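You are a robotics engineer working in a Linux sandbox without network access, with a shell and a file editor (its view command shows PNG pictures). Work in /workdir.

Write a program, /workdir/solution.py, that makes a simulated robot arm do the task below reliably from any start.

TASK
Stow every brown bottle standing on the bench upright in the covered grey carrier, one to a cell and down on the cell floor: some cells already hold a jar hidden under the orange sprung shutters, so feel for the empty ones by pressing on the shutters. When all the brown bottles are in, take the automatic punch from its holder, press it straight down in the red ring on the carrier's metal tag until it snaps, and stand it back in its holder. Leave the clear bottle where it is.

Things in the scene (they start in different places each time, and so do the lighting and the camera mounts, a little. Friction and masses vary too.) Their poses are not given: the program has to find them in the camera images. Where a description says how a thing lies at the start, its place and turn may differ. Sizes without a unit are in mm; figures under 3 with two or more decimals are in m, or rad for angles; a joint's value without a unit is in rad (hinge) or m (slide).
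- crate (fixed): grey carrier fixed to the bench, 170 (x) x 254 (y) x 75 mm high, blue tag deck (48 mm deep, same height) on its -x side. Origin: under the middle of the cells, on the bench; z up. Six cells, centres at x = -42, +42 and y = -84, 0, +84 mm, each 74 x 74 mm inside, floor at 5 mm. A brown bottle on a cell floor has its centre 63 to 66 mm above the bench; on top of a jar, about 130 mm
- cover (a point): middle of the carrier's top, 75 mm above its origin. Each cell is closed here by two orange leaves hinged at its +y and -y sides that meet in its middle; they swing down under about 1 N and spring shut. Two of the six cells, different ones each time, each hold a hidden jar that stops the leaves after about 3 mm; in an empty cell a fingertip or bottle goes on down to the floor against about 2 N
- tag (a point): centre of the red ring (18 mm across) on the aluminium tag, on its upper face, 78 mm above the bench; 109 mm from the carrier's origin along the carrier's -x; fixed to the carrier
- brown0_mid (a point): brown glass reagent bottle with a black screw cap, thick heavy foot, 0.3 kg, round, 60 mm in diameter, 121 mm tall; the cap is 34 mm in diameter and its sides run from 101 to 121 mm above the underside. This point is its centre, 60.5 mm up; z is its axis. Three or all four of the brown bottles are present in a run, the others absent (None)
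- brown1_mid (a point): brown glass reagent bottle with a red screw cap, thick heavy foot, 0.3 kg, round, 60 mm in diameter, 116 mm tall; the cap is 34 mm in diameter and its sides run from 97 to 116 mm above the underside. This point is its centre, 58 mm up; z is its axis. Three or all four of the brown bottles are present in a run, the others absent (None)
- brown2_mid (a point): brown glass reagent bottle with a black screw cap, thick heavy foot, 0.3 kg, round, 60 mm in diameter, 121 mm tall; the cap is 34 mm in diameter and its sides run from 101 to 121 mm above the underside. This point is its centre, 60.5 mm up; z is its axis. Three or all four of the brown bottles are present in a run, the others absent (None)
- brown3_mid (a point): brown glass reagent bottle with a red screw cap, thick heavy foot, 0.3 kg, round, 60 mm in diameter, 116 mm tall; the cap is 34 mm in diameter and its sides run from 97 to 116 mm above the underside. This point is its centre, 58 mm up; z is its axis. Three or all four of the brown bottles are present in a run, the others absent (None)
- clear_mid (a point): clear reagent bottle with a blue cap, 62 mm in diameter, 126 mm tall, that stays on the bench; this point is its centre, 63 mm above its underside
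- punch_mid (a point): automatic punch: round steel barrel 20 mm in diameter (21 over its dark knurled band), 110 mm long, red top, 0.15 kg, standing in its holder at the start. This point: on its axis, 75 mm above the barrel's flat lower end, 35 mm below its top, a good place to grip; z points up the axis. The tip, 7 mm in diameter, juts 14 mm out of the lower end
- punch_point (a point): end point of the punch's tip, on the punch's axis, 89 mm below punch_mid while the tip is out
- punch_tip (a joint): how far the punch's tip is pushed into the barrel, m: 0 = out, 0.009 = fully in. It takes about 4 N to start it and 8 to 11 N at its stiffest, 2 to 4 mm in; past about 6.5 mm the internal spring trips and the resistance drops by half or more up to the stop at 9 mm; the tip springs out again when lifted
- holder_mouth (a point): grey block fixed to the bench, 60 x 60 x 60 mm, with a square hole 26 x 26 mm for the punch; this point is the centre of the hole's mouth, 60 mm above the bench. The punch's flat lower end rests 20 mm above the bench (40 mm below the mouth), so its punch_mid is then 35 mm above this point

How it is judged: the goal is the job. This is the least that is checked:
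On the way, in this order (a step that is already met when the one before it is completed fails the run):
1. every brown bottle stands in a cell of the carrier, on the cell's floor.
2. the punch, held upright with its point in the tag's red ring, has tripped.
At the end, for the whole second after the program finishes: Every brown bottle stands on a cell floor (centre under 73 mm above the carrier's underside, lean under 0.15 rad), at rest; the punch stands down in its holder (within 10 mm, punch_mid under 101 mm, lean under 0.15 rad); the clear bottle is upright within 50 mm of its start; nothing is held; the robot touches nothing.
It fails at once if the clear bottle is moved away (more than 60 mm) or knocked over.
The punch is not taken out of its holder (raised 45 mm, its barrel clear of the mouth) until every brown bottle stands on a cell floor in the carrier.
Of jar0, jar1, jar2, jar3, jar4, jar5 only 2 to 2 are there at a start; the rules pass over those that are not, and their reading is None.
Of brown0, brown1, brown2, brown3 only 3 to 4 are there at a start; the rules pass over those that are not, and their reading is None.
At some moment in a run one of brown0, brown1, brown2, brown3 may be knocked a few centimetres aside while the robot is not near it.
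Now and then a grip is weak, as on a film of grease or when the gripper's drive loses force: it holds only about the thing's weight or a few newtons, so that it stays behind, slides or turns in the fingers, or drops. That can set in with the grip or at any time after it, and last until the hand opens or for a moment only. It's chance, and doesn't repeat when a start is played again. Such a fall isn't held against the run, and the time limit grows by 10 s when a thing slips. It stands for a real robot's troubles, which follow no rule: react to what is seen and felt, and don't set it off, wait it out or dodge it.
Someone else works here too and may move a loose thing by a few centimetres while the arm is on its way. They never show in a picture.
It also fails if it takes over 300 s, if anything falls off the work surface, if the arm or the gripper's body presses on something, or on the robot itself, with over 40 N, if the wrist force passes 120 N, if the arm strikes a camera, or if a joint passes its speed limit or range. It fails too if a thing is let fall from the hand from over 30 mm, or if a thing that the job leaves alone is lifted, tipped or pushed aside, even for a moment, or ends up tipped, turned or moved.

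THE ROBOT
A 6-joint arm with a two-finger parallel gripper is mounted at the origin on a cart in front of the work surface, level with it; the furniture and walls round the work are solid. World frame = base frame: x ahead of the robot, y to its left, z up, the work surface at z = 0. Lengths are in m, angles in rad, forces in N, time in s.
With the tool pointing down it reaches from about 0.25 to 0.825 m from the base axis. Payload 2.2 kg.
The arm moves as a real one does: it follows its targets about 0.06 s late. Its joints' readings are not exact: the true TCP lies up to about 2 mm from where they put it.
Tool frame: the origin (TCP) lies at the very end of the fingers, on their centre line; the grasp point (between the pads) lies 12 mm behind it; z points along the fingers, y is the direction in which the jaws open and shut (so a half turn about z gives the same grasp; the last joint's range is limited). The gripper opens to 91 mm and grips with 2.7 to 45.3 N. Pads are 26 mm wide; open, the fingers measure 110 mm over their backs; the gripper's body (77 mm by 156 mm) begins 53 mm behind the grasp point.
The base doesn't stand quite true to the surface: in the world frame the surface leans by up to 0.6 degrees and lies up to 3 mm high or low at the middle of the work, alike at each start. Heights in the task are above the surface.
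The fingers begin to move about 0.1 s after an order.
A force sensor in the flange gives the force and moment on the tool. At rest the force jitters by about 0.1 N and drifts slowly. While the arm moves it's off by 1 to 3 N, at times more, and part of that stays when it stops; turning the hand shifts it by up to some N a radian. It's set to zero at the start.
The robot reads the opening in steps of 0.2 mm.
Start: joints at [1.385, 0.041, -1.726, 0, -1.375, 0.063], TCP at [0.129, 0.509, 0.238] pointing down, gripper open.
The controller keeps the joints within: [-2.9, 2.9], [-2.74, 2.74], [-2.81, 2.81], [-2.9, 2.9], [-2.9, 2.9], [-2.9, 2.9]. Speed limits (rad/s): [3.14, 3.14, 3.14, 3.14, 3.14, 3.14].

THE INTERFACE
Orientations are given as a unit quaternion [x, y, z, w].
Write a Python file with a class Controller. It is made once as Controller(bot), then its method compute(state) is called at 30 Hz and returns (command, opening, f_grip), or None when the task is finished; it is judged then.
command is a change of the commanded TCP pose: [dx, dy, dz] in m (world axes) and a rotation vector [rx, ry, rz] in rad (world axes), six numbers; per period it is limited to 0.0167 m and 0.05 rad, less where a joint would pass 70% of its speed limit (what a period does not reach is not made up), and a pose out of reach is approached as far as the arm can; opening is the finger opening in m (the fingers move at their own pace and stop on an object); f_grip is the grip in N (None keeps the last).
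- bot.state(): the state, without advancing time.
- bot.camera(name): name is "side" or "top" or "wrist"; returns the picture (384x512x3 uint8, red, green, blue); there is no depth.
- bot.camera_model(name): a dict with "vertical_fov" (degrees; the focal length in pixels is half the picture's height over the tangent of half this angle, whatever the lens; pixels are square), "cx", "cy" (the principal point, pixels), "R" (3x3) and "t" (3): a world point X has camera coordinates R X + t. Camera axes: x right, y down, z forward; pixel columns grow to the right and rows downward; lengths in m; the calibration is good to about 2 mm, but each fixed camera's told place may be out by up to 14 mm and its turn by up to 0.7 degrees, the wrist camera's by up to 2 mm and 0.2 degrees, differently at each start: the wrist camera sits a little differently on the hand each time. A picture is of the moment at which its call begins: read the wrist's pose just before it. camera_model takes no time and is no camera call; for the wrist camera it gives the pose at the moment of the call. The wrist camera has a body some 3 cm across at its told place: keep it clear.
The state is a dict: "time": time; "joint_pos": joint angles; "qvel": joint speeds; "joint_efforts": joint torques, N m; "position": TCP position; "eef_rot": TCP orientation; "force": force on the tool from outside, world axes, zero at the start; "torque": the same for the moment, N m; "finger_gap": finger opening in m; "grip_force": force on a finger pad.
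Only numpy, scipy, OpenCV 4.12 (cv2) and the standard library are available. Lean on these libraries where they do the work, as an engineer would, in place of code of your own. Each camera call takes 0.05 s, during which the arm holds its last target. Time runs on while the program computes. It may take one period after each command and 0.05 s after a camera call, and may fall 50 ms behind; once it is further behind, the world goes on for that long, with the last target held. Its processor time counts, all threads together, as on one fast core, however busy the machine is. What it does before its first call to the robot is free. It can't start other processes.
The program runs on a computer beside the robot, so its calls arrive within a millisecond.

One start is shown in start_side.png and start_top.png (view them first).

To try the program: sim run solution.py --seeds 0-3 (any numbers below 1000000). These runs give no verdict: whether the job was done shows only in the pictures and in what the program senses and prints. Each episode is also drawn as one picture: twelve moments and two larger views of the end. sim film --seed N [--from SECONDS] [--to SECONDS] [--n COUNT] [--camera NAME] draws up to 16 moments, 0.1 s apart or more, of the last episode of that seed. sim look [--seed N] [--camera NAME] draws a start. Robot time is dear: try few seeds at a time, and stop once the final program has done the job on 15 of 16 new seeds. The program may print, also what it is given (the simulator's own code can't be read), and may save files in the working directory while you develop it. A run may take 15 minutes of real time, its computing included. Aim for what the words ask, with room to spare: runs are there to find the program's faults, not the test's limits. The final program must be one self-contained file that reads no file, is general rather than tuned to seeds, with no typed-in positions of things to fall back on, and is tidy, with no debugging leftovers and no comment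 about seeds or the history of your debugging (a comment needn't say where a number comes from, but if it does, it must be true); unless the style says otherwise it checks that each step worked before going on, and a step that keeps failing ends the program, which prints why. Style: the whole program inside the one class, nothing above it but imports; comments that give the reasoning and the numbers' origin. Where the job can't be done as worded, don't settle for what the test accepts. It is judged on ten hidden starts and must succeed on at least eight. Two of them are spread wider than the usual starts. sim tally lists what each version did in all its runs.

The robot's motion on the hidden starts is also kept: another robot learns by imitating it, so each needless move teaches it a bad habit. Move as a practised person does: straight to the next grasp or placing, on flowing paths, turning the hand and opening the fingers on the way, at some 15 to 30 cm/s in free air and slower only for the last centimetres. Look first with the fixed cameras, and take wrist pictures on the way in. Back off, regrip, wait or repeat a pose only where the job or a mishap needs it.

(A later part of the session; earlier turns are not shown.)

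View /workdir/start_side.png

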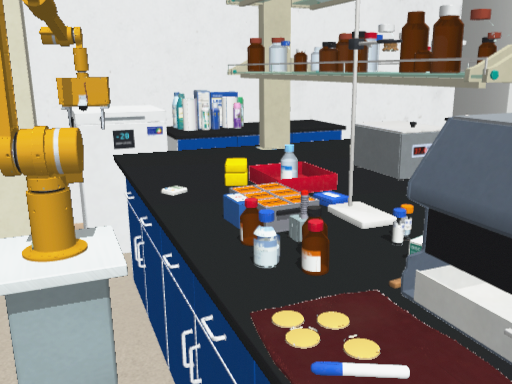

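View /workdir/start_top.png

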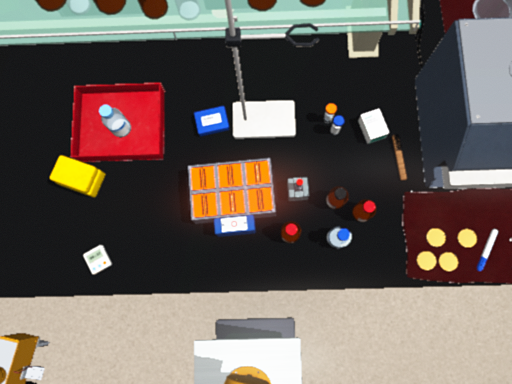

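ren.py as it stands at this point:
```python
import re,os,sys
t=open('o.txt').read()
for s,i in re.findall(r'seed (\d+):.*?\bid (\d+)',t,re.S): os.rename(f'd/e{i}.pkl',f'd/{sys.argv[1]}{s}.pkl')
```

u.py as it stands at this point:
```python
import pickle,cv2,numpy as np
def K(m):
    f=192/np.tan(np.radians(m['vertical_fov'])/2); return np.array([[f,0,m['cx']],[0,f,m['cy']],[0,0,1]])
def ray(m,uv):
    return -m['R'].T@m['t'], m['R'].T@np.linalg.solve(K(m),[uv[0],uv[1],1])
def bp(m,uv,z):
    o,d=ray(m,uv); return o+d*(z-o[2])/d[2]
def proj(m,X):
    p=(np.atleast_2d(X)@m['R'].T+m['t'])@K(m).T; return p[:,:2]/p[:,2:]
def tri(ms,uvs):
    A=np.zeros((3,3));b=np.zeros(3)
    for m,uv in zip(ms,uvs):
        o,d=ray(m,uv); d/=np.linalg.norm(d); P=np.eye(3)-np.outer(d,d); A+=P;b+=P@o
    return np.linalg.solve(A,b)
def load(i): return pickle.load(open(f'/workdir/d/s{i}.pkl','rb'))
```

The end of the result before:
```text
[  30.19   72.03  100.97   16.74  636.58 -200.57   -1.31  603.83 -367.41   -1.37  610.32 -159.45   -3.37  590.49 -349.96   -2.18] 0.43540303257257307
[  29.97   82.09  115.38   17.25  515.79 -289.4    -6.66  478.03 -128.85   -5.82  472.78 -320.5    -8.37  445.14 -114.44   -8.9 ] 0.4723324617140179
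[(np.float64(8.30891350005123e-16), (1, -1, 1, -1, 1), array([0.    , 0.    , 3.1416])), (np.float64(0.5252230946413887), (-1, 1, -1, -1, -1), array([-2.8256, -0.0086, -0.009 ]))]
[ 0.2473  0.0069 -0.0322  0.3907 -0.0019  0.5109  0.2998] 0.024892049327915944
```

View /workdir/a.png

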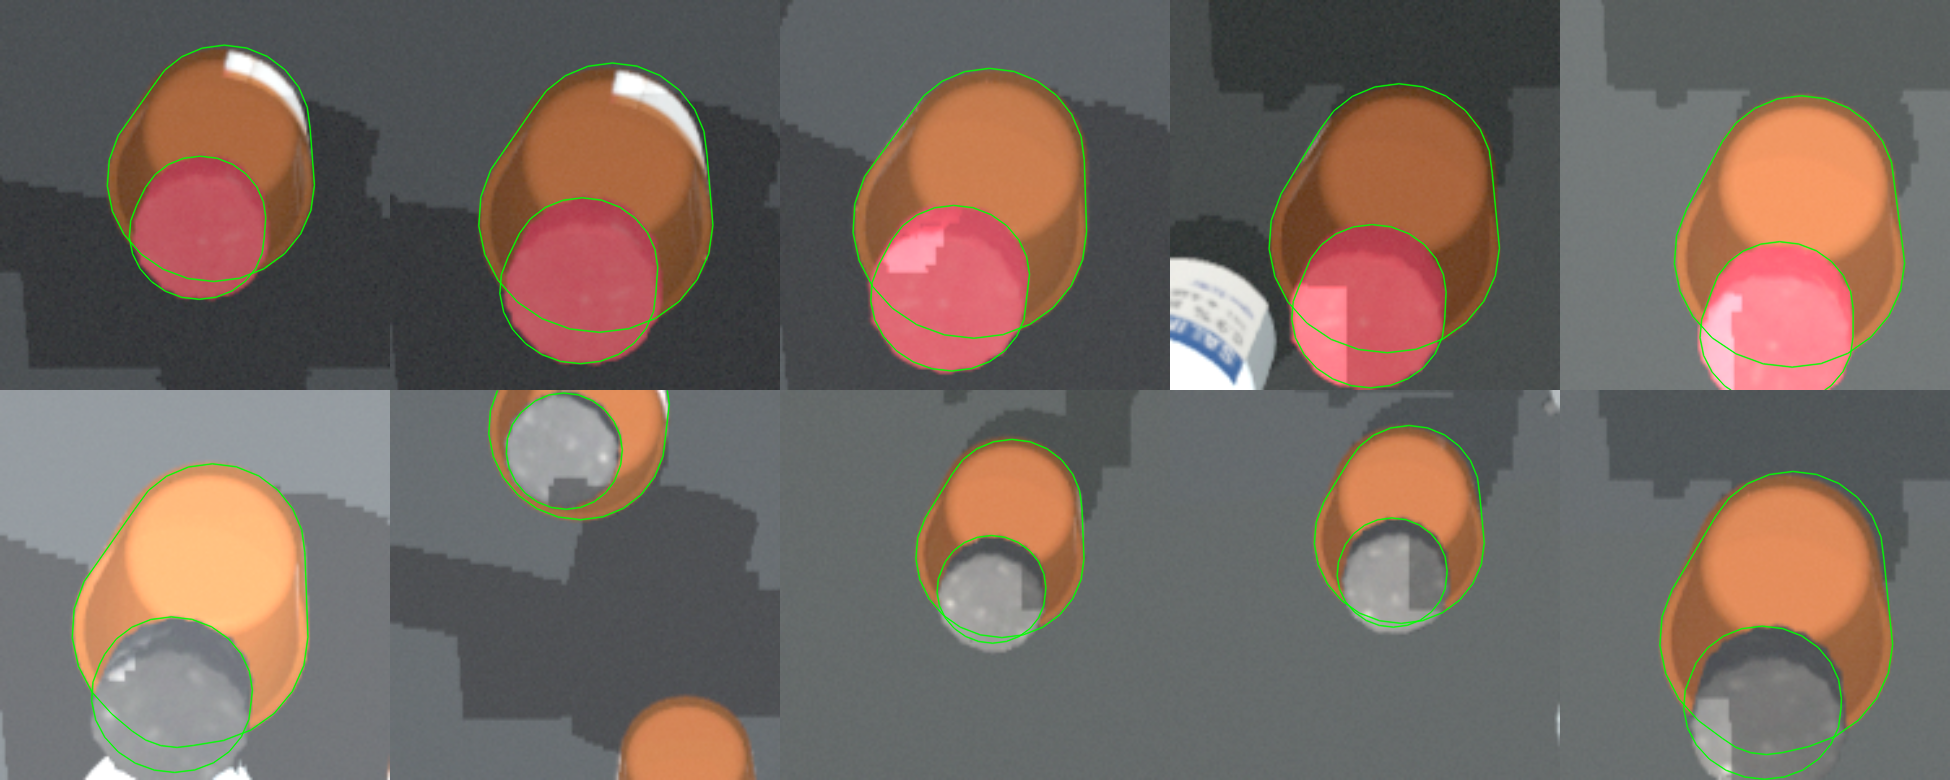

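```bash
cd /workdir; cat > solution.py <<'E'
from types import SimpleNamespace

import cv2
import numpy as np
from scipy.optimize import least_squares
from scipy.spatial.transform import Rotation


class Controller:
    RATE = 30
    COVER, FLOOR, TAG_HEIGHT, TAG_OFFSET = 0.075, 0.005, 0.078, 0.109
    CELLS = ((-0.042, 0.084), (0.042, 0.084), (0.042, 0.0), (-0.042, 0.0), (-0.042, -0.084), (0.042, -0.084))
    RED_HEIGHT, BLACK_HEIGHT = 0.116, 0.121
    PUNCH_TOP = 0.130
    SPEED = 0.28
    GRIP = 40.0
    CAP_OPENING, PUNCH_OPENING = 0.062, 0.046
    DOWN = Rotation.from_matrix([[0, 1, 0], [1, 0, 0], [0, 0, -1]])

    def __init__(self, bot):
        cv2.setNumThreads(1)
        self.bot = bot
        self.state = bot.state()
        self.position = np.array(self.state["position"])
        self.rotation = Rotation.from_quat(self.state["eef_rot"])
        self.plan = np.zeros((0, 6))
        self.opening = self.CAP_OPENING
        self.carrier = None
        self.bench = 0.0
        self.shift = np.zeros(2)
        self.cells = ["unknown"] * 6
        self.bottles, self.others = [], []
        self.job = self._job()

    def compute(self, state):
        self.state = state
        try:
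            next(self.job)
        except StopIteration:
            return None
        except RuntimeError as reason:
            print("stopped:", reason)
            return None
        step = self.plan[0] if len(self.plan) else np.zeros(6)
        self.plan = self.plan[1:]
        self.position = self.position + step[:3]
        self.rotation = Rotation.from_rotvec(step[3:]) * self.rotation
        return step, self.opening, self.GRIP

    # ---- job
    def _job(self):
        view = self._view("top")
        self.carrier = self._find_carrier(view)
        self.punch = self._find_punch(view)
        self._survey(view)
        yield from self._pass_carrier()
        while self.bottles:
            bottle = min(self.bottles, key=lambda b: np.linalg.norm(b.xy - self.carrier[:2]))
            yield from self._pick_bottle(bottle)
            yield from self._stow(bottle)
            self._survey(self._view("top"))
        yield from self._punch()

    def _pass_carrier(self):
        rough = self.carrier[:2].copy()
        via = np.r_[rough + [-0.05, 0.0], 0.23]
        self._add(via - self.position, self.SPEED, turn=(self.DOWN * self.rotation.inv()).as_rotvec(), ramp=0.5)
        yield from self._run(left=16)
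        self.carrier = self._fit_carrier(self._view("wrist"), self.carrier)
        self.bench = self.carrier[2]
        self.shift = self.carrier[:2] - rough
        for thing in self.bottles + self.others + [self.punch]:
            thing.xy = thing.xy + self.shift
        print("carrier", self.carrier, self.shift)

    def _approach(self, thing, locate, depth):
        hover = self.bench + 0.16
        self._route(np.r_[thing.xy, hover], hang=0.0, radius=0.045, height=hover + 0.015)
        for left in (16, 5):
            yield from self._run(left=left)
            seen = locate(self._view("wrist"), thing)
            if seen is None:
                print("unseen", left)
                continue
            move = seen - self._goal()[:2]
            print("seen", left, seen, move * 1000)
            thing.xy = seen
            ticks = self._add(np.r_[move, 0], 0.15, ramp=0.25)
        self._add([0, 0, self.bench + thing.height - depth - hover], 0.15, delay=ticks if np.linalg.norm(move) > 0.005 else 0, ramp=0.3)
        yield from self._run(left=2)

    def _close(self, width):
        self.opening = 0.0
        forces = []
        for _ in range(40):
            yield
            if self.state["grip_force"] < 1:
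                forces.append(self.state["force"][2])
            if self.state["grip_force"] > 0.7 * self.GRIP:
                break
        self.zero = np.median(forces[-6:])
        print("closed", self.state["time"], self.state["finger_gap"], self.state["grip_force"], self.zero)

    def _release(self, opening):
        self.opening = opening
        gap = self.state["finger_gap"]
        for _ in range(30):
            yield
            if self.state["finger_gap"] > gap + 0.005:
                break

    def _pick_bottle(self, bottle):
        yield from self._approach(bottle, self._track_bottle, 0.020)
        yield from self._close(0.034)
        self.bottles.remove(bottle)
        self.hang = self.state["position"][2] - self.bench

    def _stow(self, bottle):
        base = self.bench + self.hang
        while "unknown" in self.cells:
            cell = self.cells.index("unknown")
            xy = self._on_carrier(self.CELLS[cell])
            self._route(np.r_[xy, base + self.COVER + 0.010], hang=self.hang, radius=0.03)
            yield from self._run(left=4)
            if (yield from self._press(xy, base + self.COVER - 0.012, 0.04, 4.0)):
                print("jar", cell, self.state["position"][2] - base)
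                self.cells[cell] = "jar"
                continue
            self._add([0, 0, base + self.FLOOR + 0.008 - self._goal()[2]], 0.14, ramp=0.25)
            hit = yield from self._press(xy, base + self.FLOOR - 0.006, 0.03, 4.0, left=4)
            print("floor", cell, hit, self.state["position"][2] - base, self.state["finger_gap"])
            self.cells[cell] = "bottle"
            yield from self._release(self.CAP_OPENING)
            return
        raise RuntimeError("no free cell")

    def _punch(self):
        self.opening = self.PUNCH_OPENING
        yield from self._approach(self.punch, self._track_punch, 0.047)
        yield from self._close(0.021)
        home = np.array(self.state["position"])
        hang = home[2] - self.bench - 0.006
        print("held", self._track_punch(self._view("wrist"), self.punch), home)
        tag = self._on_carrier((-self.TAG_OFFSET, 0))
        touch = self.bench + self.TAG_HEIGHT + hang
        self._route(np.r_[tag, touch + 0.008], hang=hang, radius=0.012)
        yield from self._run(left=25)
        self._view("wrist")
        yield from self._run(left=4)
        self._view("wrist")
        yield from self._press(tag, touch - 0.016, 0.02, 15.0)
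        self._view("wrist")
        self._route(np.r_[home[:2], home[2] + 0.062], hang=hang, radius=0.012)
        yield from self._run(left=4)
        self._view("wrist")
        hit = yield from self._press(home[:2], home[2] - 0.005, 0.05, 4.0)
        print("home", hit, self.state["position"] - home)
        yield from self._release(self.PUNCH_OPENING)
        self._add([0, 0, 0.08], 0.2)
        yield from self._run()

    # ---- motion
    def _profile(self, seconds, ramp):
        weights = np.convolve(np.ones(max(1, int(np.ceil(seconds * self.RATE)))), np.hanning(int(ramp * self.RATE) + 2)[1:-1])
        return weights / weights.sum()

    def _add(self, move, speed, turn=(0, 0, 0), delay=0, ramp=0.35):
        weights = self._profile(max(np.linalg.norm(move) / speed, np.linalg.norm(turn) / 0.9), ramp)
        end = delay + len(weights)
        self.plan = np.pad(self.plan, ((0, max(0, end - len(self.plan))), (0, 0)))
        self.plan[delay:end] += np.outer(weights, np.r_[move, turn])
        return end

    def _goal(self):
        return self.position + self.plan[:, :3].sum(0)

    def _run(self, left=0):
        while len(self.plan) > left:
            yield

    def _skyline(self, xy, radius):
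        """Height above the bench of what stands within `radius` of each point."""
        top = np.zeros(len(xy))
        local = self._in_carrier(xy, self.carrier)
        near = (np.abs(local[:, 0] + 0.024) < 0.109 + radius + 0.015) & (np.abs(local[:, 1]) < 0.135 + radius + 0.015)
        top[near] = self.TAG_HEIGHT
        posts = [(self._on_carrier(c), 0.022 + 0.01, 0.126) for c, s in zip(self.CELLS, self.cells) if s == "bottle"]
        posts += [(b.xy, 0.03 + 0.02, 0.126) for b in self.bottles + self.others]
        posts += [(self.punch.xy, 0.043 + 0.012, 0.06)]
        if self.opening > 0 or self.state["finger_gap"] > 0.028:
            posts += [(self.punch.xy, 0.01 + 0.02, self.PUNCH_TOP)]
        for centre, reach, height in posts:
            top = np.maximum(top, height * (np.linalg.norm(xy - centre, axis=1) < reach + radius))
        return top

    def _route(self, goal, hang, radius, height=0.0):
        start = self._goal()
        across = np.r_[goal[:2] - start[:2], 0]
        line = start[:2] + np.linspace(0, 1, 100)[:, None] * across[:2]
        height = max(height, goal[2], self.bench + hang + self._skyline(line, radius).max() + 0.02)
        before = self.plan

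        def clear(delay, sink):
            self.plan = before.copy()
            risen = self._add([0, 0, height - start[2]], 0.2)
            arrived = self._add(across, self.SPEED, delay=delay)
            if sink is not None:
                self._add([0, 0, goal[2] - height], 0.2, delay=sink)
            path = self.position + np.cumsum(self.plan[:, :3], axis=0)
            path = path[(np.linalg.norm(path[:, :2] - start[:2], axis=1) > 0.002) & (np.linalg.norm(path[:, :2] - goal[:2], axis=1) > 0.002)]
            return np.all(path[:, 2] >= np.minimum(height - 0.001, self.bench + hang + self._skyline(path[:, :2], radius) + 0.01))

        delay = next((d for d in range(0, 60, 2) if clear(d, None)), 60)
        arrived = len(self.plan)
        first = max(0, arrived - len(self._profile((height - goal[2]) / 0.2, 0.35)))
        next((s for s in range(first, arrived, 2) if clear(delay, s)), None)

    def _press(self, xy, z, speed, limit, left=99):
        """Creep down to z; True if the force limit is met on the way."""
        added = False
        while not added or len(self.plan) > 3:
            if not added and len(self.plan) <= left:
                self._add([0, 0, z - self._goal()[2]], speed, ramp=0.15)
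                added = True
            yield
            if self.state["force"][2] - self.zero > limit:
                self.plan = np.zeros((0, 6))
                return True
        return False

    # ---- vision
    def _view(self, name):
        model = self.bot.camera_model(name)
        image = self.bot.camera(name)
        focal = image.shape[0] / 2 / np.tan(np.radians(model["vertical_fov"]) / 2)
        lens = np.array([[focal, 0, model["cx"]], [0, focal, model["cy"]], [0, 0, 1]])
        rotation = np.array(model["R"])
        origin = -rotation.T @ model["t"]
        if name == "top":
            origin[:2] += self.shift
        r, g, b = cv2.split(image.astype(np.float32))
        warm, yellow = r - b, g - b
        brown = (warm > 0.5 * r) & (yellow > 0.08 * warm) & (yellow < 0.5 * warm)
        brown &= (warm > 28) & (r < 170) if name == "top" else warm > 14
        masks = dict(brown=brown, red=(warm > 25) & (r > 1.6 * g) & (yellow < 0.06 * warm),
                     orange=(r > 90) & (warm > 0.35 * r) & (yellow > 0.2 * warm), blue=(b > 90) & (b > 1.8 * r))
        return SimpleNamespace(image=image, matrix=lens @ rotation, origin=origin, focal=focal,
                               **{k: m.astype(np.uint8) for k, m in masks.items()})

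    @staticmethod
    def _project(view, points):
        pixels = (np.atleast_2d(points) - view.origin) @ view.matrix.T
        return pixels[:, :2] / pixels[:, 2:]

    @staticmethod
    def _on_plane(view, pixels, z):
        pixels = np.atleast_2d(pixels)
        rays = np.c_[pixels, np.ones(len(pixels))] @ np.linalg.inv(view.matrix).T
        return view.origin[:2] + rays[:, :2] * (z - view.origin[2]) / rays[:, 2:]

    def _plan_view(self, view, image, z, corner, size, step):
        plane = np.c_[[step, 0, 0], [0, step, 0], np.r_[corner, z] - view.origin]
        return cv2.warpPerspective(image, view.matrix @ plane, size, flags=cv2.INTER_LINEAR | cv2.WARP_INVERSE_MAP)

    @staticmethod
    def _edges(mask):
        mask = cv2.medianBlur(mask, 3)
        rows, columns = np.nonzero(mask[:, 1:] != mask[:, :-1])
        rows2, columns2 = np.nonzero(mask[1:] != mask[:-1])
        return np.r_[np.c_[columns + 0.5, rows], np.c_[columns2, rows2 + 0.5]]

    @staticmethod
    def _in_carrier(xy, pose):
        c, s = np.cos(pose[3]), np.sin(pose[3])
        return (xy - pose[:2]) @ np.array([[c, -s], [s, c]])

    def _on_carrier(self, local):
        c, s = np.cos(self.carrier[3]), np.sin(self.carrier[3])
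        return self.carrier[:2] + np.array([[c, -s], [s, c]]) @ local

    def _cell_distance(self, xy, pose):
        local = self._in_carrier(xy, pose)
        row = 0.084 * np.clip(np.round(local[:, 1] / 0.084), -1, 1)
        return np.maximum(np.abs(np.abs(local[:, 0]) - 0.042), np.abs(local[:, 1] - row)) - 0.0351

    def _match_carrier(self, view, corner, size, yaws):
        step, half = 0.004, 40
        plan = self._plan_view(view, view.orange.astype(np.float32), self.COVER, corner, size, step)
        grid = step * (np.indices((2 * half + 1,) * 2)[::-1].reshape(2, -1).T - half)
        best = (-np.inf, None)
        for yaw in yaws:
            distance = self._cell_distance(grid, np.array([0, 0, 0, yaw])).reshape(2 * half + 1, -1)
            inside, around = distance < 0, (distance > 0) & (distance < 0.02)
            score = cv2.filter2D(plan, -1, (inside / inside.sum() - around / around.sum()).astype(np.float32), borderType=cv2.BORDER_CONSTANT)
            _, peak, _, place = cv2.minMaxLoc(score)
            if peak > best[0]:
                best = (peak, np.r_[corner + step * np.array(place), 0, yaw])
        return best

    def _find_carrier(self, view):
        score, pose = self._match_carrier(view, np.array([0.25, -0.55]), (160, 275), np.arange(-1.5, 1.6, 0.1))
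        if score < 0.5:
            raise RuntimeError("the carrier is not in the top picture")
        return self._refine(lambda q, p: self._cell_distance(self._on_plane(view, p, self.COVER), np.insert(q, 2, 0)),
                            np.delete(pose, 2), self._edges(view.orange), (0.008, 0.004))[0][[0, 1, 0, 2]] * [1, 1, 0, 1]

    def _fit_carrier(self, view, guess):
        score, pose = self._match_carrier(view, guess[:2] - 0.2, (100, 100), [guess[3]])
        pose, inliers = self._refine(lambda q, p: self._cell_distance(self._on_plane(view, p, q[2] + self.COVER), q),
                                     pose, self._edges(view.orange), (0.006, 0.002))
        print("fit", score, inliers)
        return pose

    @staticmethod
    def _refine(distance, guess, points, gates):
        for gate in gates:
            near = points[np.abs(distance(guess, points)) < gate]
            if len(near) < 10:
                return guess, 0
            few = near[::1 + len(near) // 300]
            guess = least_squares(distance, guess, args=(few,), loss="cauchy", f_scale=gate / 3, x_scale=0.001, ftol=1e-3, max_nfev=12).x
        return guess, int(np.sum(np.abs(distance(guess, near)) < gates[-1] / 2))

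    def _outline(self, view, foot, rings, axis=(0, 0, 1)):
        angles = np.linspace(0, 2 * np.pi, 20, endpoint=False)
        u = np.cross(axis, (0, 0, 1)) if abs(axis[2]) < 0.9 else np.cross(axis, (0, 1, 0))
        u = u / np.linalg.norm(u)
        circle = np.outer(np.cos(angles), u) + np.outer(np.sin(angles), np.cross(axis, u))
        pixels = self._project(view, np.vstack([foot + radius * circle + np.multiply(axis, height) for radius, height in rings]))
        return pixels[cv2.convexHull(pixels.astype(np.float32), returnPoints=False)[:, 0]]

    @staticmethod
    def _outside(outline, pixels):
        sides = np.roll(outline, -1, axis=0) - outline
        normals = sides[:, ::-1] * [1, -1] / np.linalg.norm(sides, axis=1)[:, None]
        return (pixels @ normals.T - (normals * outline).sum(1)).max(1)

    def _bottle_outlines(self, view, foot, height):
        return (self._outline(view, foot, ((0.0295, 0.002), (0.03, height - 0.045), (0.014, height - 0.016))),
                self._outline(view, foot, ((0.017, height - 0.016), (0.017, height))))

    def _fit_bottle(self, view, xy, edges):
        scale = view.focal / np.linalg.norm(np.r_[xy, 0.06] - view.origin)
        edges = edges[np.linalg.norm(edges - self._project(view, np.r_[xy, 0.05]), axis=1) < 0.08 * scale]
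        height = self.BLACK_HEIGHT

        def distance(q, pixels):
            body, cap = self._bottle_outlines(view, np.r_[q, self.bench], height)
            return np.maximum(self._outside(body, pixels), -self._outside(cap, pixels))

        xy, _ = self._refine(distance, xy, edges, (0.015 * scale,))
        body, cap = self._bottle_outlines(view, np.r_[xy, self.bench], height)
        if cv2.mean(view.red, self._fill(view, cap))[0] > 0.4:
            height = self.RED_HEIGHT
        xy, inliers = self._refine(distance, xy, edges, (max(2.5, 0.004 * scale),))
        body, cap = self._bottle_outlines(view, np.r_[xy, self.bench], height)
        fill = cv2.mean(view.brown, self._fill(view, body) & ~self._fill(view, cap))[0]
        support = inliers / cv2.arcLength(body.astype(np.float32), True)
        return SimpleNamespace(xy=xy, height=height, fill=fill, support=support)

    @staticmethod
    def _fill(view, outline):
        return cv2.fillConvexPoly(np.zeros_like(view.brown), np.round(outline).astype(np.int32), 1)

    def _brown_spots(self, view, corner, size):
        step = 0.003
        disc = cv2.getStructuringElement(cv2.MORPH_ELLIPSE, (19, 19)).astype(np.float32)
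        ring = cv2.getStructuringElement(cv2.MORPH_ELLIPSE, (41, 41)).astype(np.float32)
        brown = view.brown.astype(np.float32)
        score = sum(cv2.filter2D(self._plan_view(view, brown, self.bench + z, corner, size, step), -1, disc / disc.sum()) for z in (0.01, 0.04, 0.07)) / 3
        spots = []
        while len(spots) < 8:
            _, peak, _, place = cv2.minMaxLoc(score)
            if peak < 0.3:
                break
            cv2.circle(score, place, 17, 0, -1)
            spots.append(corner + step * np.array(place))
        return spots

    def _survey(self, view):
        local = self._in_carrier(self._on_plane(view, np.argwhere(view.brown)[:, ::-1], self.COVER), self.carrier)
        view.brown[view.brown > 0] = np.any(np.abs(local) > [0.095, 0.137], axis=1)
        edges = self._edges(view.brown)
        fits = [self._fit_bottle(view, xy, edges) for xy in self._brown_spots(view, np.array([0.25, -0.6]), (190, 400))]
        print("survey", [(b.xy.round(3), b.height, round(b.fill, 2), round(b.support, 2)) for b in fits])
        self.bottles = [b for b in fits if b.fill > 0.55 and b.support > 0.6]
        self.others = [SimpleNamespace(xy=xy) for xy, area in self._blobs(view, view.blue, 0.126)
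                       if 6e-4 < area < 2e-3 and np.linalg.norm(xy - self._on_carrier((-self.TAG_OFFSET, 0))) > 0.075]

    def _blobs(self, view, mask, z):
        _, _, stats, centres = cv2.connectedComponentsWithStats(mask)
        for area, centre in zip(stats[1:, cv2.CC_STAT_AREA], centres[1:]):
            if area > 15:
                xy, right, below = self._on_plane(view, centre + [[0, 0], [1, 0], [0, 1]], self.bench + z)
                yield xy, area * abs(np.linalg.det([right - xy, below - xy]))

    def _find_punch(self, view):
        def greyness(xy):
            block = self._outline(view, np.r_[xy, self.bench], ((0.028, 0.06),))
            return cv2.mean(view.image.min(axis=2), self._fill(view, block))[0]
        tops = [xy for xy, area in self._blobs(view, view.red, self.PUNCH_TOP) if 2e-4 < area < 6e-4 and 0.25 < np.linalg.norm(xy) < 0.83]
        if not tops:
            raise RuntimeError("the punch is not in the top picture")
        return SimpleNamespace(xy=max(tops, key=greyness), height=self.PUNCH_TOP)

    def _track_bottle(self, view, bottle):
        edges = self._edges(view.brown)
        spots = sorted(self._brown_spots(view, bottle.xy - 0.09, (60, 60)), key=lambda xy: np.linalg.norm(xy - bottle.xy))
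        for xy in spots[:2]:
            fit = self._fit_bottle(view, xy, edges)
            print("  fit", fit)
            if fit.fill > 0.55 and fit.support > 0.6:
                bottle.height = fit.height
                return fit.xy

    def _track_punch(self, view, punch):
        tops = [xy for xy, area in self._blobs(view, view.red, self.PUNCH_TOP - 0.004) if 2e-4 < area < 6e-4 and np.linalg.norm(xy - punch.xy) < 0.03]
        if not tops:
            return None
        rings = ((0.0098, self.PUNCH_TOP - 0.008), (0.0098, self.PUNCH_TOP))
        xy, inliers = self._refine(lambda q, p: self._outside(self._outline(view, np.r_[q, self.bench], rings), p),
                                   min(tops, key=lambda xy: np.linalg.norm(xy - punch.xy)), self._edges(view.red), (4.0,))
        return xy if inliers > 40 else None
E
cat > hook.py <<'E'


import pickle as _pk, time as _tm, traceback as _tb
np.set_printoptions(suppress=True, precision=4, linewidth=200)
_Base = Controller
class _Bot:
    def __init__(s, bot, pics): s.b=bot; s.pics=pics
    def state(s): return s.b.state()
    def camera_model(s, n): s.m=s.b.camera_model(n); return s.m
    def camera(s, n):
        st=s.b.state(); im=s.b.camera(n); s.pics.append((n,s.m,st,im)); return im
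class Controller(_Base):
    def __init__(s, bot):
        s._pics=[]; s._log=[]
        s._id=int(abs(bot.camera_model('top')['t'][0])*1e8)%100000
        super().__init__(_Bot(bot,s._pics))
    def compute(s, st):
        t=_tm.process_time(); p=s.position.copy()
        try: out=super().compute(st)
        except Exception: print(_tb.format_exc()); out=None
        s._log.append(dict(st,cmd=p,open=s.opening,cpu=_tm.process_time()-t))
        if out is None:
            _pk.dump((s._log,s._pics),open('/workdir/d/e%d.pkl'%s._id,'wb')); print('id',s._id, s.cells)
        return out
E
cat > go.sh <<'E'
#!/bin/bash
cd /workdir; cat solution.py hook.py $2 > dev.py; sim run dev.py --seeds $1 > o.txt; python3 ren.py r; cat o.txt
E
chmod +x go.sh
cat > off.py <<'E'
from u import *
import time, importlib, solution
np.set_printoptions(suppress=True, precision=4, linewidth=220)
class Bot:
    def __init__(s,st): s.st=st
    def state(s): return s.st
    def camera_model(s,n): return s.m
    def camera(s,n): return s.im
def mk(st): return solution.Controller(Bot(st))
def view(c,n,m,im): c.bot.m=m; c.bot.im=im; return c._view(n)
if __name__=='__main__':
  for i in range(12):
    d=load(i); c=mk(d['st']); t=time.time(); v=view(c,'top',d['top_m'],d['top']); c.carrier=c._find_carrier(v); t1=time.time(); c.punch=c._find_punch(v); c._survey(v)
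    print(i,c.carrier,c.punch.xy,len(c.bottles),[o.xy for o in c.others],round(t1-t,3),round(time.time()-t1,3))
E
python3 off.py
```

```text
survey [(array([ 0.643, -0.202]), 0.116, 0.91, 1.44), (array([ 0.521, -0.29 ]), 0.121, 0.87, 1.38), (array([ 0.609, -0.368]), 0.116, 0.79, 1.21), (array([ 0.485, -0.129]), 0.121, 0.85, 1.97)]
0 [ 0.6772  0.1476  0.     -0.2202] [ 0.6084 -0.0731] 4 [array([ 0.7911, -0.2964]), array([ 0.507 , -0.3815]), array([ 0.352 , -0.6632])] 0.495 0.161
survey [(array([ 0.578, -0.361]), 0.121, 0.8, 1.32), (array([ 0.396, -0.333]), 0.116, 0.89, 1.58), (array([ 0.523, -0.223]), 0.121, 0.8, 1.58), (array([ 0.596, -0.106]), 0.116, 0.8, 1.28)]
1 [0.4853 0.2913 0.     0.1956] [ 0.4044 -0.0744] 4 [array([ 0.7729, -0.2751]), array([ 0.6724, -0.056 ]), array([ 0.3414, -0.6425])] 0.421 0.155
survey [(array([ 0.603, -0.304]), 0.121, 0.86, 1.33), (array([ 0.376, -0.387]), 0.116, 0.83, 1.26), (array([ 0.639, -0.209]), 0.121, 0.78, 1.28), (array([ 0.575, -0.131]), 0.116, 0.79, 1.29)]
2 [ 0.5375  0.2024  0.     -0.1803] [ 0.4546 -0.1685] 4 [array([ 0.7985, -0.2926]), array([ 0.6868, -0.0783]), array([ 0.3587, -0.664 ])] 0.418 0.154
survey [(array([ 0.687, -0.175]), 0.121, 0.83, 1.35), (array([ 0.55 , -0.269]), 0.116, 0.86, 1.45), (array([ 0.545, -0.419]), 0.121, 0.69, 1.12), (array([ 0.47 , -0.158]), 0.116, 0.82, 2.0)]
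3 [0.6134 0.1628 0.     0.0376] [ 0.5013 -0.0419] 4 [array([ 0.7888, -0.3049]), array([ 0.6102, -0.1192]), array([ 0.3521, -0.6811])] 0.464 0.167
survey [(array([ 0.449, -0.369]), 0.121, 0.85, 1.36), (array([ 0.478, -0.218]), 0.116, 0.82, 1.43), (array([ 0.546, -0.142]), 0.121, 0.72, 1.42)]
4 [ 0.6755  0.1948  0.     -0.196 ] [ 0.4828 -0.0216] 3 [array([ 0.7683, -0.2896]), array([ 0.5967, -0.2337]), array([ 0.3349, -0.653 ])] 0.416 0.138
survey [(array([ 0.62 , -0.191]), 0.121, 0.81, 1.33), (array([ 0.528, -0.259]), 0.121, 0.82, 1.44), (array([ 0.699, -0.022]), 0.116, 0.68, 0.98), (array([ 0.614, -0.338]), 0.116, 0.66, 1.04)]
5 [ 0.6648  0.2564  0.     -0.103 ] [0.5066 0.0088] 4 [array([ 0.7788, -0.2953]), array([ 0.4587, -0.3528]), array([ 0.3424, -0.6612])] 0.454 0.183
survey [(array([ 0.429, -0.541]), 0.121, 0.83, 0.8), (array([ 0.332, -0.604]), 0.121, 0.63, 0.4), (array([ 0.598, -0.196]), 0.121, 0.87, 1.4), (array([ 0.701, -0.041]), 0.116, 0.73, 0.93), (array([ 0.56 , -0.107]), 0.121, 0.82, 1.56), (array([ 0.485, -0.596]), 0.121, 0.64, 0.67), (array([ 0.568, -0.28 ]), 0.116, 0.79, 1.22), (array([ 0.35 , -0.525]), 0.121, 0.68, 0.71)]
6 [ 0.5305  0.1387  0.     -0.0482] [ 0.4322 -0.1176] 7 [array([ 0.7886, -0.2975]), array([ 0.5119, -0.377 ]), array([ 0.3526, -0.675 ])] 0.555 0.373
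survey [(array([ 0.592, -0.275]), 0.116, 0.84, 1.35), (array([ 0.389, -0.424]), 0.116, 0.68, 0.99), (array([ 0.493, -0.251]), 0.121, 0.69, 1.21)]
7 [ 0.6203  0.1173  0.     -0.1177] [ 0.5126 -0.1464] 3 [array([ 0.7914, -0.2918]), array([ 0.5792, -0.3695]), array([ 0.3576, -0.6635])] 0.552 0.128
survey [(array([ 0.536, -0.351]), 0.121, 0.87, 1.38), (array([ 0.649, -0.25 ]), 0.116, 0.73, 1.12), (array([ 0.562, -0.065]), 0.121, 0.81, 1.56)]
8 [0.6524 0.1467 0.     0.1223] [0.4507 0.0139] 3 [array([ 0.7859, -0.3027]), array([ 0.5497, -0.2334]), array([ 0.346 , -0.6732])] 0.425 0.129
survey [(array([ 0.655, -0.313]), 0.116, 0.88, 1.36), (array([ 0.515, -0.304]), 0.121, 0.85, 1.38), (array([ 0.545, -0.155]), 0.116, 0.81, 1.49), (array([ 0.407, -0.249]), 0.121, 0.78, 1.72)]
9 [0.6085 0.1923 0.     0.1173] [ 0.6043 -0.028 ] 4 [array([ 0.7986, -0.2906]), array([ 0.6964, -0.1548]), array([ 0.3592, -0.6604])] 0.41 0.206
survey [(array([ 0.589, -0.343]), 0.116, 0.91, 1.39), (array([ 0.472, -0.314]), 0.121, 0.87, 1.5), (array([ 0.446, -0.108]), 0.121, 0.9, 1.89), (array([ 0.61 , -0.153]), 0.116, 0.71, 1.17)]
10 [ 0.5141  0.1815  0.     -0.1599] [ 0.523 -0.032] 4 [array([ 0.7808, -0.2889]), array([ 0.5395, -0.2131]), array([ 0.3471, -0.6558])] 0.478 0.145
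survey [(array([ 0.414, -0.455]), 0.121, 0.9, 1.43), (array([ 0.546, -0.321]), 0.116, 0.91, 1.44), (array([ 0.584, -0.217]), 0.116, 0.75, 1.2)]
11 [ 0.5099  0.2789  0.     -0.2053] [ 0.5303 -0.1243] 3 [array([ 0.7682, -0.2922]), array([ 0.6102, -0.4012]), array([ 0.3355, -0.6639])] 0.411 0.13
```

```bash
cd /workdir; python3 - <<'E'
s=open('solution.py').read()
s=s.replace("(yellow > 0.08 * warm)","(yellow > 0.17 * warm)")
s=s.replace("""        score, pose = self._match_carrier(view, np.array([0.25, -0.55]), (160, 275), np.arange(-1.5, 1.6, 0.1))
""","""        corner, step = np.array([0.25, -0.6]), 0.01
        plan = self._plan_view(view, view.orange.astype(np.float32), self.COVER, corner, (65, 120), step)
        middle = corner + step * np.array(cv2.minMaxLoc(cv2.blur(plan, (21, 21), borderType=cv2.BORDER_CONSTANT))[3])
        score, pose = self._match_carrier(view, middle - 0.18, (90, 90), np.arange(-1.5, 1.6, 0.12))
""")
open('solution.py','w').write(s)
E
python3 off.py | cut -c1-250; ./go.sh 0-1
```

```text
survey [(array([ 0.521, -0.29 ]), 0.121, 0.87, 1.41), (array([ 0.643, -0.202]), 0.116, 0.9, 1.38), (array([ 0.608, -0.368]), 0.116, 0.77, 1.15), (array([ 0.485, -0.129]), 0.121, 0.85, 1.97)]
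0 [ 0.6772  0.1476  0.     -0.2202] [ 0.6084 -0.0731] 4 [array([ 0.7911, -0.2964]), array([ 0.507 , -0.3815]), array([ 0.352 , -0.6632])] 0.216 0.155
survey [(array([ 0.578, -0.361]), 0.121, 0.8, 1.32), (array([ 0.395, -0.333]), 0.116, 0.87, 1.46), (array([ 0.523, -0.223]), 0.121, 0.8, 1.58), (array([ 0.595, -0.106]), 0.116, 0.76, 1.24)]
1 [0.4853 0.2913 0.     0.1956] [ 0.4044 -0.0744] 4 [array([ 0.7729, -0.2751]), array([ 0.6724, -0.056 ]), array([ 0.3414, -0.6425])] 0.203 0.155
survey [(array([ 0.603, -0.304]), 0.121, 0.86, 1.33), (array([ 0.639, -0.209]), 0.121, 0.78, 1.28), (array([ 0.375, -0.387]), 0.116, 0.78, 1.2), (array([ 0.575, -0.131]), 0.116, 0.76, 1.23)]
2 [ 0.5375  0.2024  0.     -0.1803] [ 0.4546 -0.1685] 4 [array([ 0.7985, -0.2926]), array([ 0.6868, -0.0783]), array([ 0.3587, -0.664 ])] 0.204 0.149
survey [(array([ 0.687, -0.175]), 0.121, 0.83, 1.35), (array([ 0.55 , -0.269]), 0.116, 0.83, 1.44), (array([ 0.545, -0.419]), 0.121, 0.68, 1.12), (array([ 0.469, -0.158]), 0.116, 0.78, 1.86)]
3 [0.6134 0.1628 0.     0.0376] [ 0.5013 -0.0419] 4 [array([ 0.7888, -0.3049]), array([ 0.6102, -0.1192]), array([ 0.3521, -0.6811])] 0.204 0.139
survey [(array([ 0.449, -0.369]), 0.121, 0.85, 1.36), (array([ 0.546, -0.142]), 0.121, 0.72, 1.42), (array([ 0.478, -0.218]), 0.116, 0.81, 1.4)]
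4 [ 0.6755  0.1948  0.     -0.196 ] [ 0.4828 -0.0216] 3 [array([ 0.7683, -0.2896]), array([ 0.5967, -0.2337]), array([ 0.3349, -0.653 ])] 0.2 0.131
survey [(array([ 0.62 , -0.191]), 0.121, 0.81, 1.33), (array([ 0.528, -0.259]), 0.121, 0.82, 1.44), (array([ 0.614, -0.337]), 0.116, 0.63, 0.92), (array([ 0.697, -0.022]), 0.116, 0.66, 1.0)]
5 [ 0.6648  0.2564  0.     -0.103 ] [0.5066 0.0088] 4 [array([ 0.7788, -0.2953]), array([ 0.4587, -0.3528]), array([ 0.3424, -0.6612])] 0.204 0.151
survey [(array([ 0.598, -0.196]), 0.121, 0.87, 1.4), (array([ 0.7  , -0.041]), 0.116, 0.7, 0.89), (array([ 0.56 , -0.107]), 0.121, 0.82, 1.56), (array([ 0.568, -0.28 ]), 0.116, 0.74, 1.12)]
6 [ 0.5305  0.1387  0.     -0.0482] [ 0.4322 -0.1176] 4 [array([ 0.7886, -0.2975]), array([ 0.5119, -0.377 ]), array([ 0.3526, -0.675 ])] 0.202 0.158
survey [(array([ 0.591, -0.275]), 0.116, 0.84, 1.33), (array([ 0.388, -0.422]), 0.116, 0.66, 0.94), (array([ 0.493, -0.251]), 0.121, 0.68, 1.21)]
7 [ 0.6203  0.1173  0.     -0.1166] [ 0.5126 -0.1464] 3 [array([ 0.7914, -0.2918]), array([ 0.5792, -0.3695]), array([ 0.3576, -0.6635])] 0.208 0.126
survey [(array([ 0.536, -0.351]), 0.121, 0.87, 1.39), (array([ 0.647, -0.249]), 0.116, 0.72, 1.01), (array([ 0.562, -0.065]), 0.121, 0.81, 1.56)]
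8 [0.6524 0.1467 0.     0.1223] [0.4507 0.0139] 3 [array([ 0.7859, -0.3027]), array([ 0.5497, -0.2334]), array([ 0.346 , -0.6732])] 0.204 0.123
survey [(array([ 0.655, -0.312]), 0.116, 0.87, 1.37), (array([ 0.515, -0.304]), 0.121, 0.85, 1.38), (array([ 0.545, -0.155]), 0.116, 0.81, 1.23), (array([ 0.407, -0.249]), 0.121, 0.78, 1.72)]
9 [0.6086 0.1923 0.     0.1171] [ 0.6043 -0.028 ] 4 [array([ 0.7986, -0.2906]), array([ 0.6964, -0.1548]), array([ 0.3592, -0.6604])] 0.203 0.152
survey [(array([ 0.589, -0.343]), 0.116, 0.89, 1.39), (array([ 0.472, -0.313]), 0.121, 0.87, 1.47), (array([ 0.446, -0.108]), 0.121, 0.9, 1.89), (array([ 0.609, -0.152]), 0.116, 0.68, 1.07)]
10 [ 0.5141  0.1815  0.     -0.1599] [ 0.523 -0.032] 4 [array([ 0.7808, -0.2889]), array([ 0.5395, -0.2131]), array([ 0.3471, -0.6558])] 0.202 0.149
survey [(array([ 0.413, -0.455]), 0.121, 0.88, 1.38), (array([ 0.546, -0.321]), 0.116, 0.89, 1.44), (array([ 0.584, -0.217]), 0.116, 0.74, 1.11)]
11 [ 0.5099  0.2789  0.     -0.2053] [ 0.5303 -0.1243] 3 [array([ 0.7682, -0.2922]), array([ 0.6102, -0.4012]), array([ 0.3355, -0.6639])] 0.205 0.135
seed 0: ran (6.18 s, 0.22 s of it while the program computed)
  peaks (forces smoothed over 0.04 s; joint_speed as a share of its limit): {'wrist_N': 2.48, 'joint_speed': 0.22}
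  printed:
    survey [(array([ 0.521, -0.29 ]), 0.121, 0.87, 1.38), (array([ 0.642, -0.202]), 0.116, 0.9, 1.38), (array([ 0.608, -0.368]), 0.116, 0.77, 1.15), (array([ 0.485, -0.129]), 0.121, 0.85, 1.97)]
    fit 0.721769392490387 1892
    carrier [ 0.6662  0.1456 -0.0011 -0.2172] [-0.0109 -0.0021]
      fit namespace(xy=array([ 0.4755, -0.1334]), height=0.121, fill=0.5952462380300958, support=0.7883892753236328)
    seen 16 [ 0.4755 -0.1334] [ 1.2475 -2.3755]
      fit namespace(xy=array([ 0.4777, -0.1296]), height=0.121, fill=0.7633471344519503, support=1.1053888457407222)
    seen 5 [ 0.4777 -0.1296] [2.2861 3.7753]
    closed 4.8833 0.032743 35.87112573849936 0.3228365274155216
    Traceback (most recent call last):
      File "/workdir/dev.py", line 445, in compute
        try: out=super().compute(st)
                 ~~~~~~~~~~~~~~~^^^^
      File "/workdir/dev.py", line 38, in compute
        next(self.job)
        ~~~~^^^^^^^^^^
      File "/workdir/dev.py", line 59, in _job
        yield from self._pick_bottle(bottle)
      File "/workdir/dev.py", line 115, in _pick_bottle
        self.bottles.remove(bottle)
        ~~~~~~~~~~~~~~~~~~~^^^^^^^^
    ValueError: The truth value of an array with more than one element is ambiguous. Use a.any() or a.all()
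    
    id 12001 ['unknown', 'unknown', 'unknown', 'unknown', 'unknown', 'unknown']
seed 1: ran (5.72 s, 0.08 s of it while the program computed)
  peaks (forces smoothed over 0.04 s; joint_speed as a share of its limit): {'wrist_N': 2.95, 'joint_speed': 0.31}
  printed:
    survey [(array([ 0.578, -0.361]), 0.121, 0.8, 1.32), (array([ 0.395, -0.333]), 0.116, 0.86, 1.46), (array([ 0.523, -0.224]), 0.121, 0.81, 1.64), (array([ 0.596, -0.105]), 0.116, 0.74, 1.17)]
    fit 0.7625681757926941 1943
    carrier [ 0.493   0.2712 -0.0007  0.1924] [ 0.0071 -0.02  ]
      fit namespace(xy=array([ 0.6039, -0.1243]), height=0.121, fill=0.42370424066690826, support=0.7262361970346877)
    unseen 16
      fit namespace(xy=array([ 0.6041, -0.1238]), height=0.116, fill=0.9905838041431262, support=1.4392300747827793)
    seen 5 [ 0.6041 -0.1238] [1.3883 1.6864]
    closed 4.4167 0.032743 34.75299182886374 -0.18939273202059453
    Traceback (most recent call last):
      File "/workdir/dev.py", line 445, in compute
        try: out=super().compute(st)
                 ~~~~~~~~~~~~~~~^^^^
      File "/workdir/dev.py", line 38, in compute
        next(self.job)
        ~~~~^^^^^^^^^^
      File "/workdir/dev.py", line 59, in _job
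        yield from self._pick_bottle(bottle)
      File "/workdir/dev.py", line 115, in _pick_bottle
        self.bottles.remove(bottle)
        ~~~~~~~~~~~~~~~~~~~^^^^^^^^
    ValueError: The truth value of an array with more than one element is ambiguous. Use a.any() or a.all()
    
    id 64410 ['unknown', 'unknown', 'unknown', 'unknown', 'unknown', 'unknown']
seed 0 drawn, picture: /workdir/pics/film_28_0.png
seed 1 drawn, picture: /workdir/pics/film_28_1.png
2 run
```

```bash
cd /workdir; sed -i 's/self.bottles.remove(bottle)/self.bottles = [b for b in self.bottles if b is not bottle]/' solution.py; ./go.sh 0-1 | cut -c1-260
```

```text
seed 0: ran (41.75 s, 0.17 s of it while the program computed)
  peaks (forces smoothed over 0.04 s; joint_speed as a share of its limit): {'wrist_N': 10.96, 'joint_speed': 0.27}
  printed:
    survey [(array([ 0.521, -0.29 ]), 0.121, 0.87, 1.38), (array([ 0.642, -0.202]), 0.116, 0.9, 1.38), (array([ 0.608, -0.368]), 0.116, 0.77, 1.15), (array([ 0.485, -0.129]), 0.121, 0.85, 1.97)]
    fit 0.7235009670257568 1892
    carrier [ 0.6662  0.1457 -0.0011 -0.2171] [-0.0109 -0.002 ]
      fit namespace(xy=array([ 0.476 , -0.1333]), height=0.121, fill=0.5979770272587005, support=0.7662052119916735)
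    seen 16 [ 0.476  -0.1333] [ 1.8228 -2.308 ]
      fit namespace(xy=array([ 0.4778, -0.1295]), height=0.121, fill=0.767701048951049, support=1.1081102094073563)
    seen 5 [ 0.4778 -0.1295] [1.7944 3.7944]
    closed 4.8333 0.032743 35.86970158528075 0.16731746717534174
    floor 0 False 0.0029704883050798436 0.000478
    survey [(array([ 0.631, -0.204]), 0.116, 0.91, 1.38), (array([ 0.51 , -0.292]), 0.121, 0.88, 1.44), (array([ 0.598, -0.37 ]), 0.116, 0.78, 1.21), (array([ 0.473, -0.127]), 0.121, 0.87, 1.95)]
      fit namespace(xy=array([ 0.4741, -0.1286]), height=0.121, fill=0.6995531110347198, support=0.9517876470188105)
    seen 16 [ 0.4741 -0.1286] [ 1.2656 -1.7948]
      fit namespace(xy=array([ 0.4764, -0.125 ]), height=0.121, fill=0.7873273404955055, support=1.1337629323234333)
    seen 5 [ 0.4764 -0.125 ] [2.3122 3.5833]
    closed 11.3833 0.032743 36.983146472979556 -0.7044372449073494
    floor 1 True 0.004207880622704913 0.032743
    survey [(array([ 0.632, -0.204]), 0.116, 0.9, 1.38), (array([ 0.51 , -0.292]), 0.121, 0.86, 1.44), (array([ 0.598, -0.371]), 0.116, 0.76, 1.16)]
      fit namespace(xy=array([ 0.635 , -0.2023]), height=0.116, fill=0.8278221208665907, support=1.0685202976086787)
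    seen 16 [ 0.635  -0.2023] [3.2853 1.6095]
      fit namespace(xy=array([ 0.6363, -0.2005]), height=0.116, fill=0.862488306828812, support=1.2204718374518797)
    seen 5 [ 0.6363 -0.2005] [1.3108 1.7987]
    closed 18.1 0.033938 35.64488484051253 0.2538908842119311
    floor 2 True 0.004035342740912731 0.033699
    survey [(array([ 0.51 , -0.292]), 0.121, 0.88, 1.44), (array([ 0.598, -0.371]), 0.116, 0.79, 1.18)]
      fit namespace(xy=array([ 0.5146, -0.2893]), height=0.121, fill=0.9700567888487353, support=1.1607849920559012)
    seen 16 [ 0.5146 -0.2893] [4.095  2.6508]
      fit namespace(xy=array([ 0.5156, -0.2891]), height=0.121, fill=0.9818022363516773, support=1.3551111437596435)
    seen 5 [ 0.5156 -0.2891] [1.043  0.1747]
    closed 24.7167 0.033699 32.73833957557201 0.5052213260975129
    floor 3 False 0.002962845124028196 0.000478
    survey [(array([ 0.526, -0.256]), 0.121, 0.87, 1.37), (array([ 0.598, -0.37 ]), 0.116, 0.81, 1.18)]
      fit namespace(xy=array([ 0.5295, -0.2535]), height=0.121, fill=0.9835951134380454, support=1.2407683697403546)
    seen 16 [ 0.5295 -0.2535] [3.4849 2.1322]
      fit namespace(xy=array([ 0.5304, -0.2532]), height=0.121, fill=0.9892631578947368, support=1.3904486251471977)
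    seen 5 [ 0.5304 -0.2532] [0.9387 0.3319]
    closed 31.5 0.032743 36.131634986807626 0.15546786506879162
    floor 4 True 0.004065837513304527 0.032743
    survey [(array([ 0.598, -0.37 ]), 0.116, 0.79, 1.24)]
      fit namespace(xy=array([ 0.6032, -0.3683]), height=0.116, fill=0.9568106312292358, support=1.1359416330367322)
    seen 16 [ 0.6032 -0.3683] [5.4426 2.0427]
      fit namespace(xy=array([ 0.6036, -0.3677]), height=0.116, fill=0.9833220644579671, support=1.4387318720425302)
    seen 5 [ 0.6036 -0.3677] [0.3224 0.5922]
    closed 38.0167 0.034177 35.764988225168395 0.5697786850074507
    jar 5 0.07165789089671798
    stopped: no free cell
    id 12001 ['bottle', 'bottle', 'bottle', 'bottle', 'bottle', 'jar']
seed 1: ran (44.56 s, 0.11 s of it while the program computed)
  peaks (forces smoothed over 0.04 s; joint_speed as a share of its limit): {'wrist_N': 35.89, 'joint_speed': 0.31}
  printed:
    survey [(array([ 0.578, -0.361]), 0.121, 0.8, 1.32), (array([ 0.395, -0.333]), 0.116, 0.86, 1.46), (array([ 0.523, -0.224]), 0.121, 0.81, 1.64), (array([ 0.596, -0.105]), 0.116, 0.74, 1.17)]
    fit 0.7616388201713562 1947
    carrier [ 0.493   0.2711 -0.0007  0.1926] [ 0.0071 -0.02  ]
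      fit namespace(xy=array([ 0.6039, -0.1238]), height=0.121, fill=0.42682481751824813, support=0.7332991307316366)
    unseen 16
      fit namespace(xy=array([ 0.6041, -0.1238]), height=0.116, fill=0.9905793688177108, support=1.4394913576348158)
    seen 5 [ 0.6041 -0.1238] [1.4438 1.7101]
    closed 4.4417 0.032743 34.78637138936392 -0.31464112766938324
    jar 0 0.07428043944004432
    floor 1 True 0.006687307669323808 0.032265
    survey [(array([ 0.585, -0.382]), 0.121, 0.8, 1.32), (array([ 0.403, -0.353]), 0.116, 0.87, 1.46), (array([ 0.531, -0.244]), 0.121, 0.81, 1.53)]
      fit namespace(xy=array([ 0.5303, -0.2452]), height=0.121, fill=0.6707380010321692, support=0.8669340820982094)
    seen 16 [ 0.5303 -0.2452] [-0.3576 -1.3006]
      fit namespace(xy=array([ 0.5319, -0.2413]), height=0.121, fill=0.7431972789115646, support=1.0831560383485768)
    seen 5 [ 0.5319 -0.2413] [1.5336 3.8803]
    closed 13.125 0.032982000000000004 35.256256855803244 0.3392983565960791
    floor 2 True 0.00406677081867976 0.032982000000000004
    survey [(array([ 0.585, -0.382]), 0.121, 0.8, 1.34), (array([ 0.403, -0.353]), 0.116, 0.86, 1.46)]
      fit namespace(xy=array([ 0.4046, -0.3489]), height=0.121, fill=0.9273620047409414, support=1.0459969879189936)
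    seen 16 [ 0.4046 -0.3489] [1.9399 3.7909]
      fit namespace(xy=array([ 0.404 , -0.3519]), height=0.116, fill=0.9910850184822787, support=1.418973112089541)
    seen 5 [ 0.404  -0.3519] [-0.6057 -2.9412]
    closed 20.9083 0.033938 36.25770900929638 0.858143970684689
    floor 3 True 0.0037608912263096123 0.033460000000000004
    survey [(array([ 0.585, -0.382]), 0.121, 0.79, 1.34)]
      fit namespace(xy=array([ 0.5664, -0.3858]), height=0.121, fill=0.4743676222596965, support=0.2759902207986521)
    unseen 16
      fit namespace(xy=array([ 0.5871, -0.3794]), height=0.121, fill=0.7703299012397562, support=1.0947311209737631)
    seen 5 [ 0.5871 -0.3794] [2.1605 2.1745]
    closed 29.125 0.032982000000000004 35.187600362696685 -0.13927150175017028
    floor 4 True 0.0037273551512417707 0.032982000000000004
    survey []
    unseen 16
    seen 5 [ 0.4137 -0.0918] [2.1216 1.954 ]
    closed 35.9417 0.01912 40.00895689368423 0.23884802060034444
    held [ 0.4129 -0.092 ] [ 0.4131 -0.0913  0.0822]
    home False [0.0001 0.0003 0.0004]
    id 64410 ['jar', 'bottle', 'bottle', 'bottle', 'bottle', 'unknown']
seed 0 drawn, picture: /workdir/pics/film_30_0.png
seed 1 drawn, picture: /workdir/pics/film_30_1.png
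2 run
```

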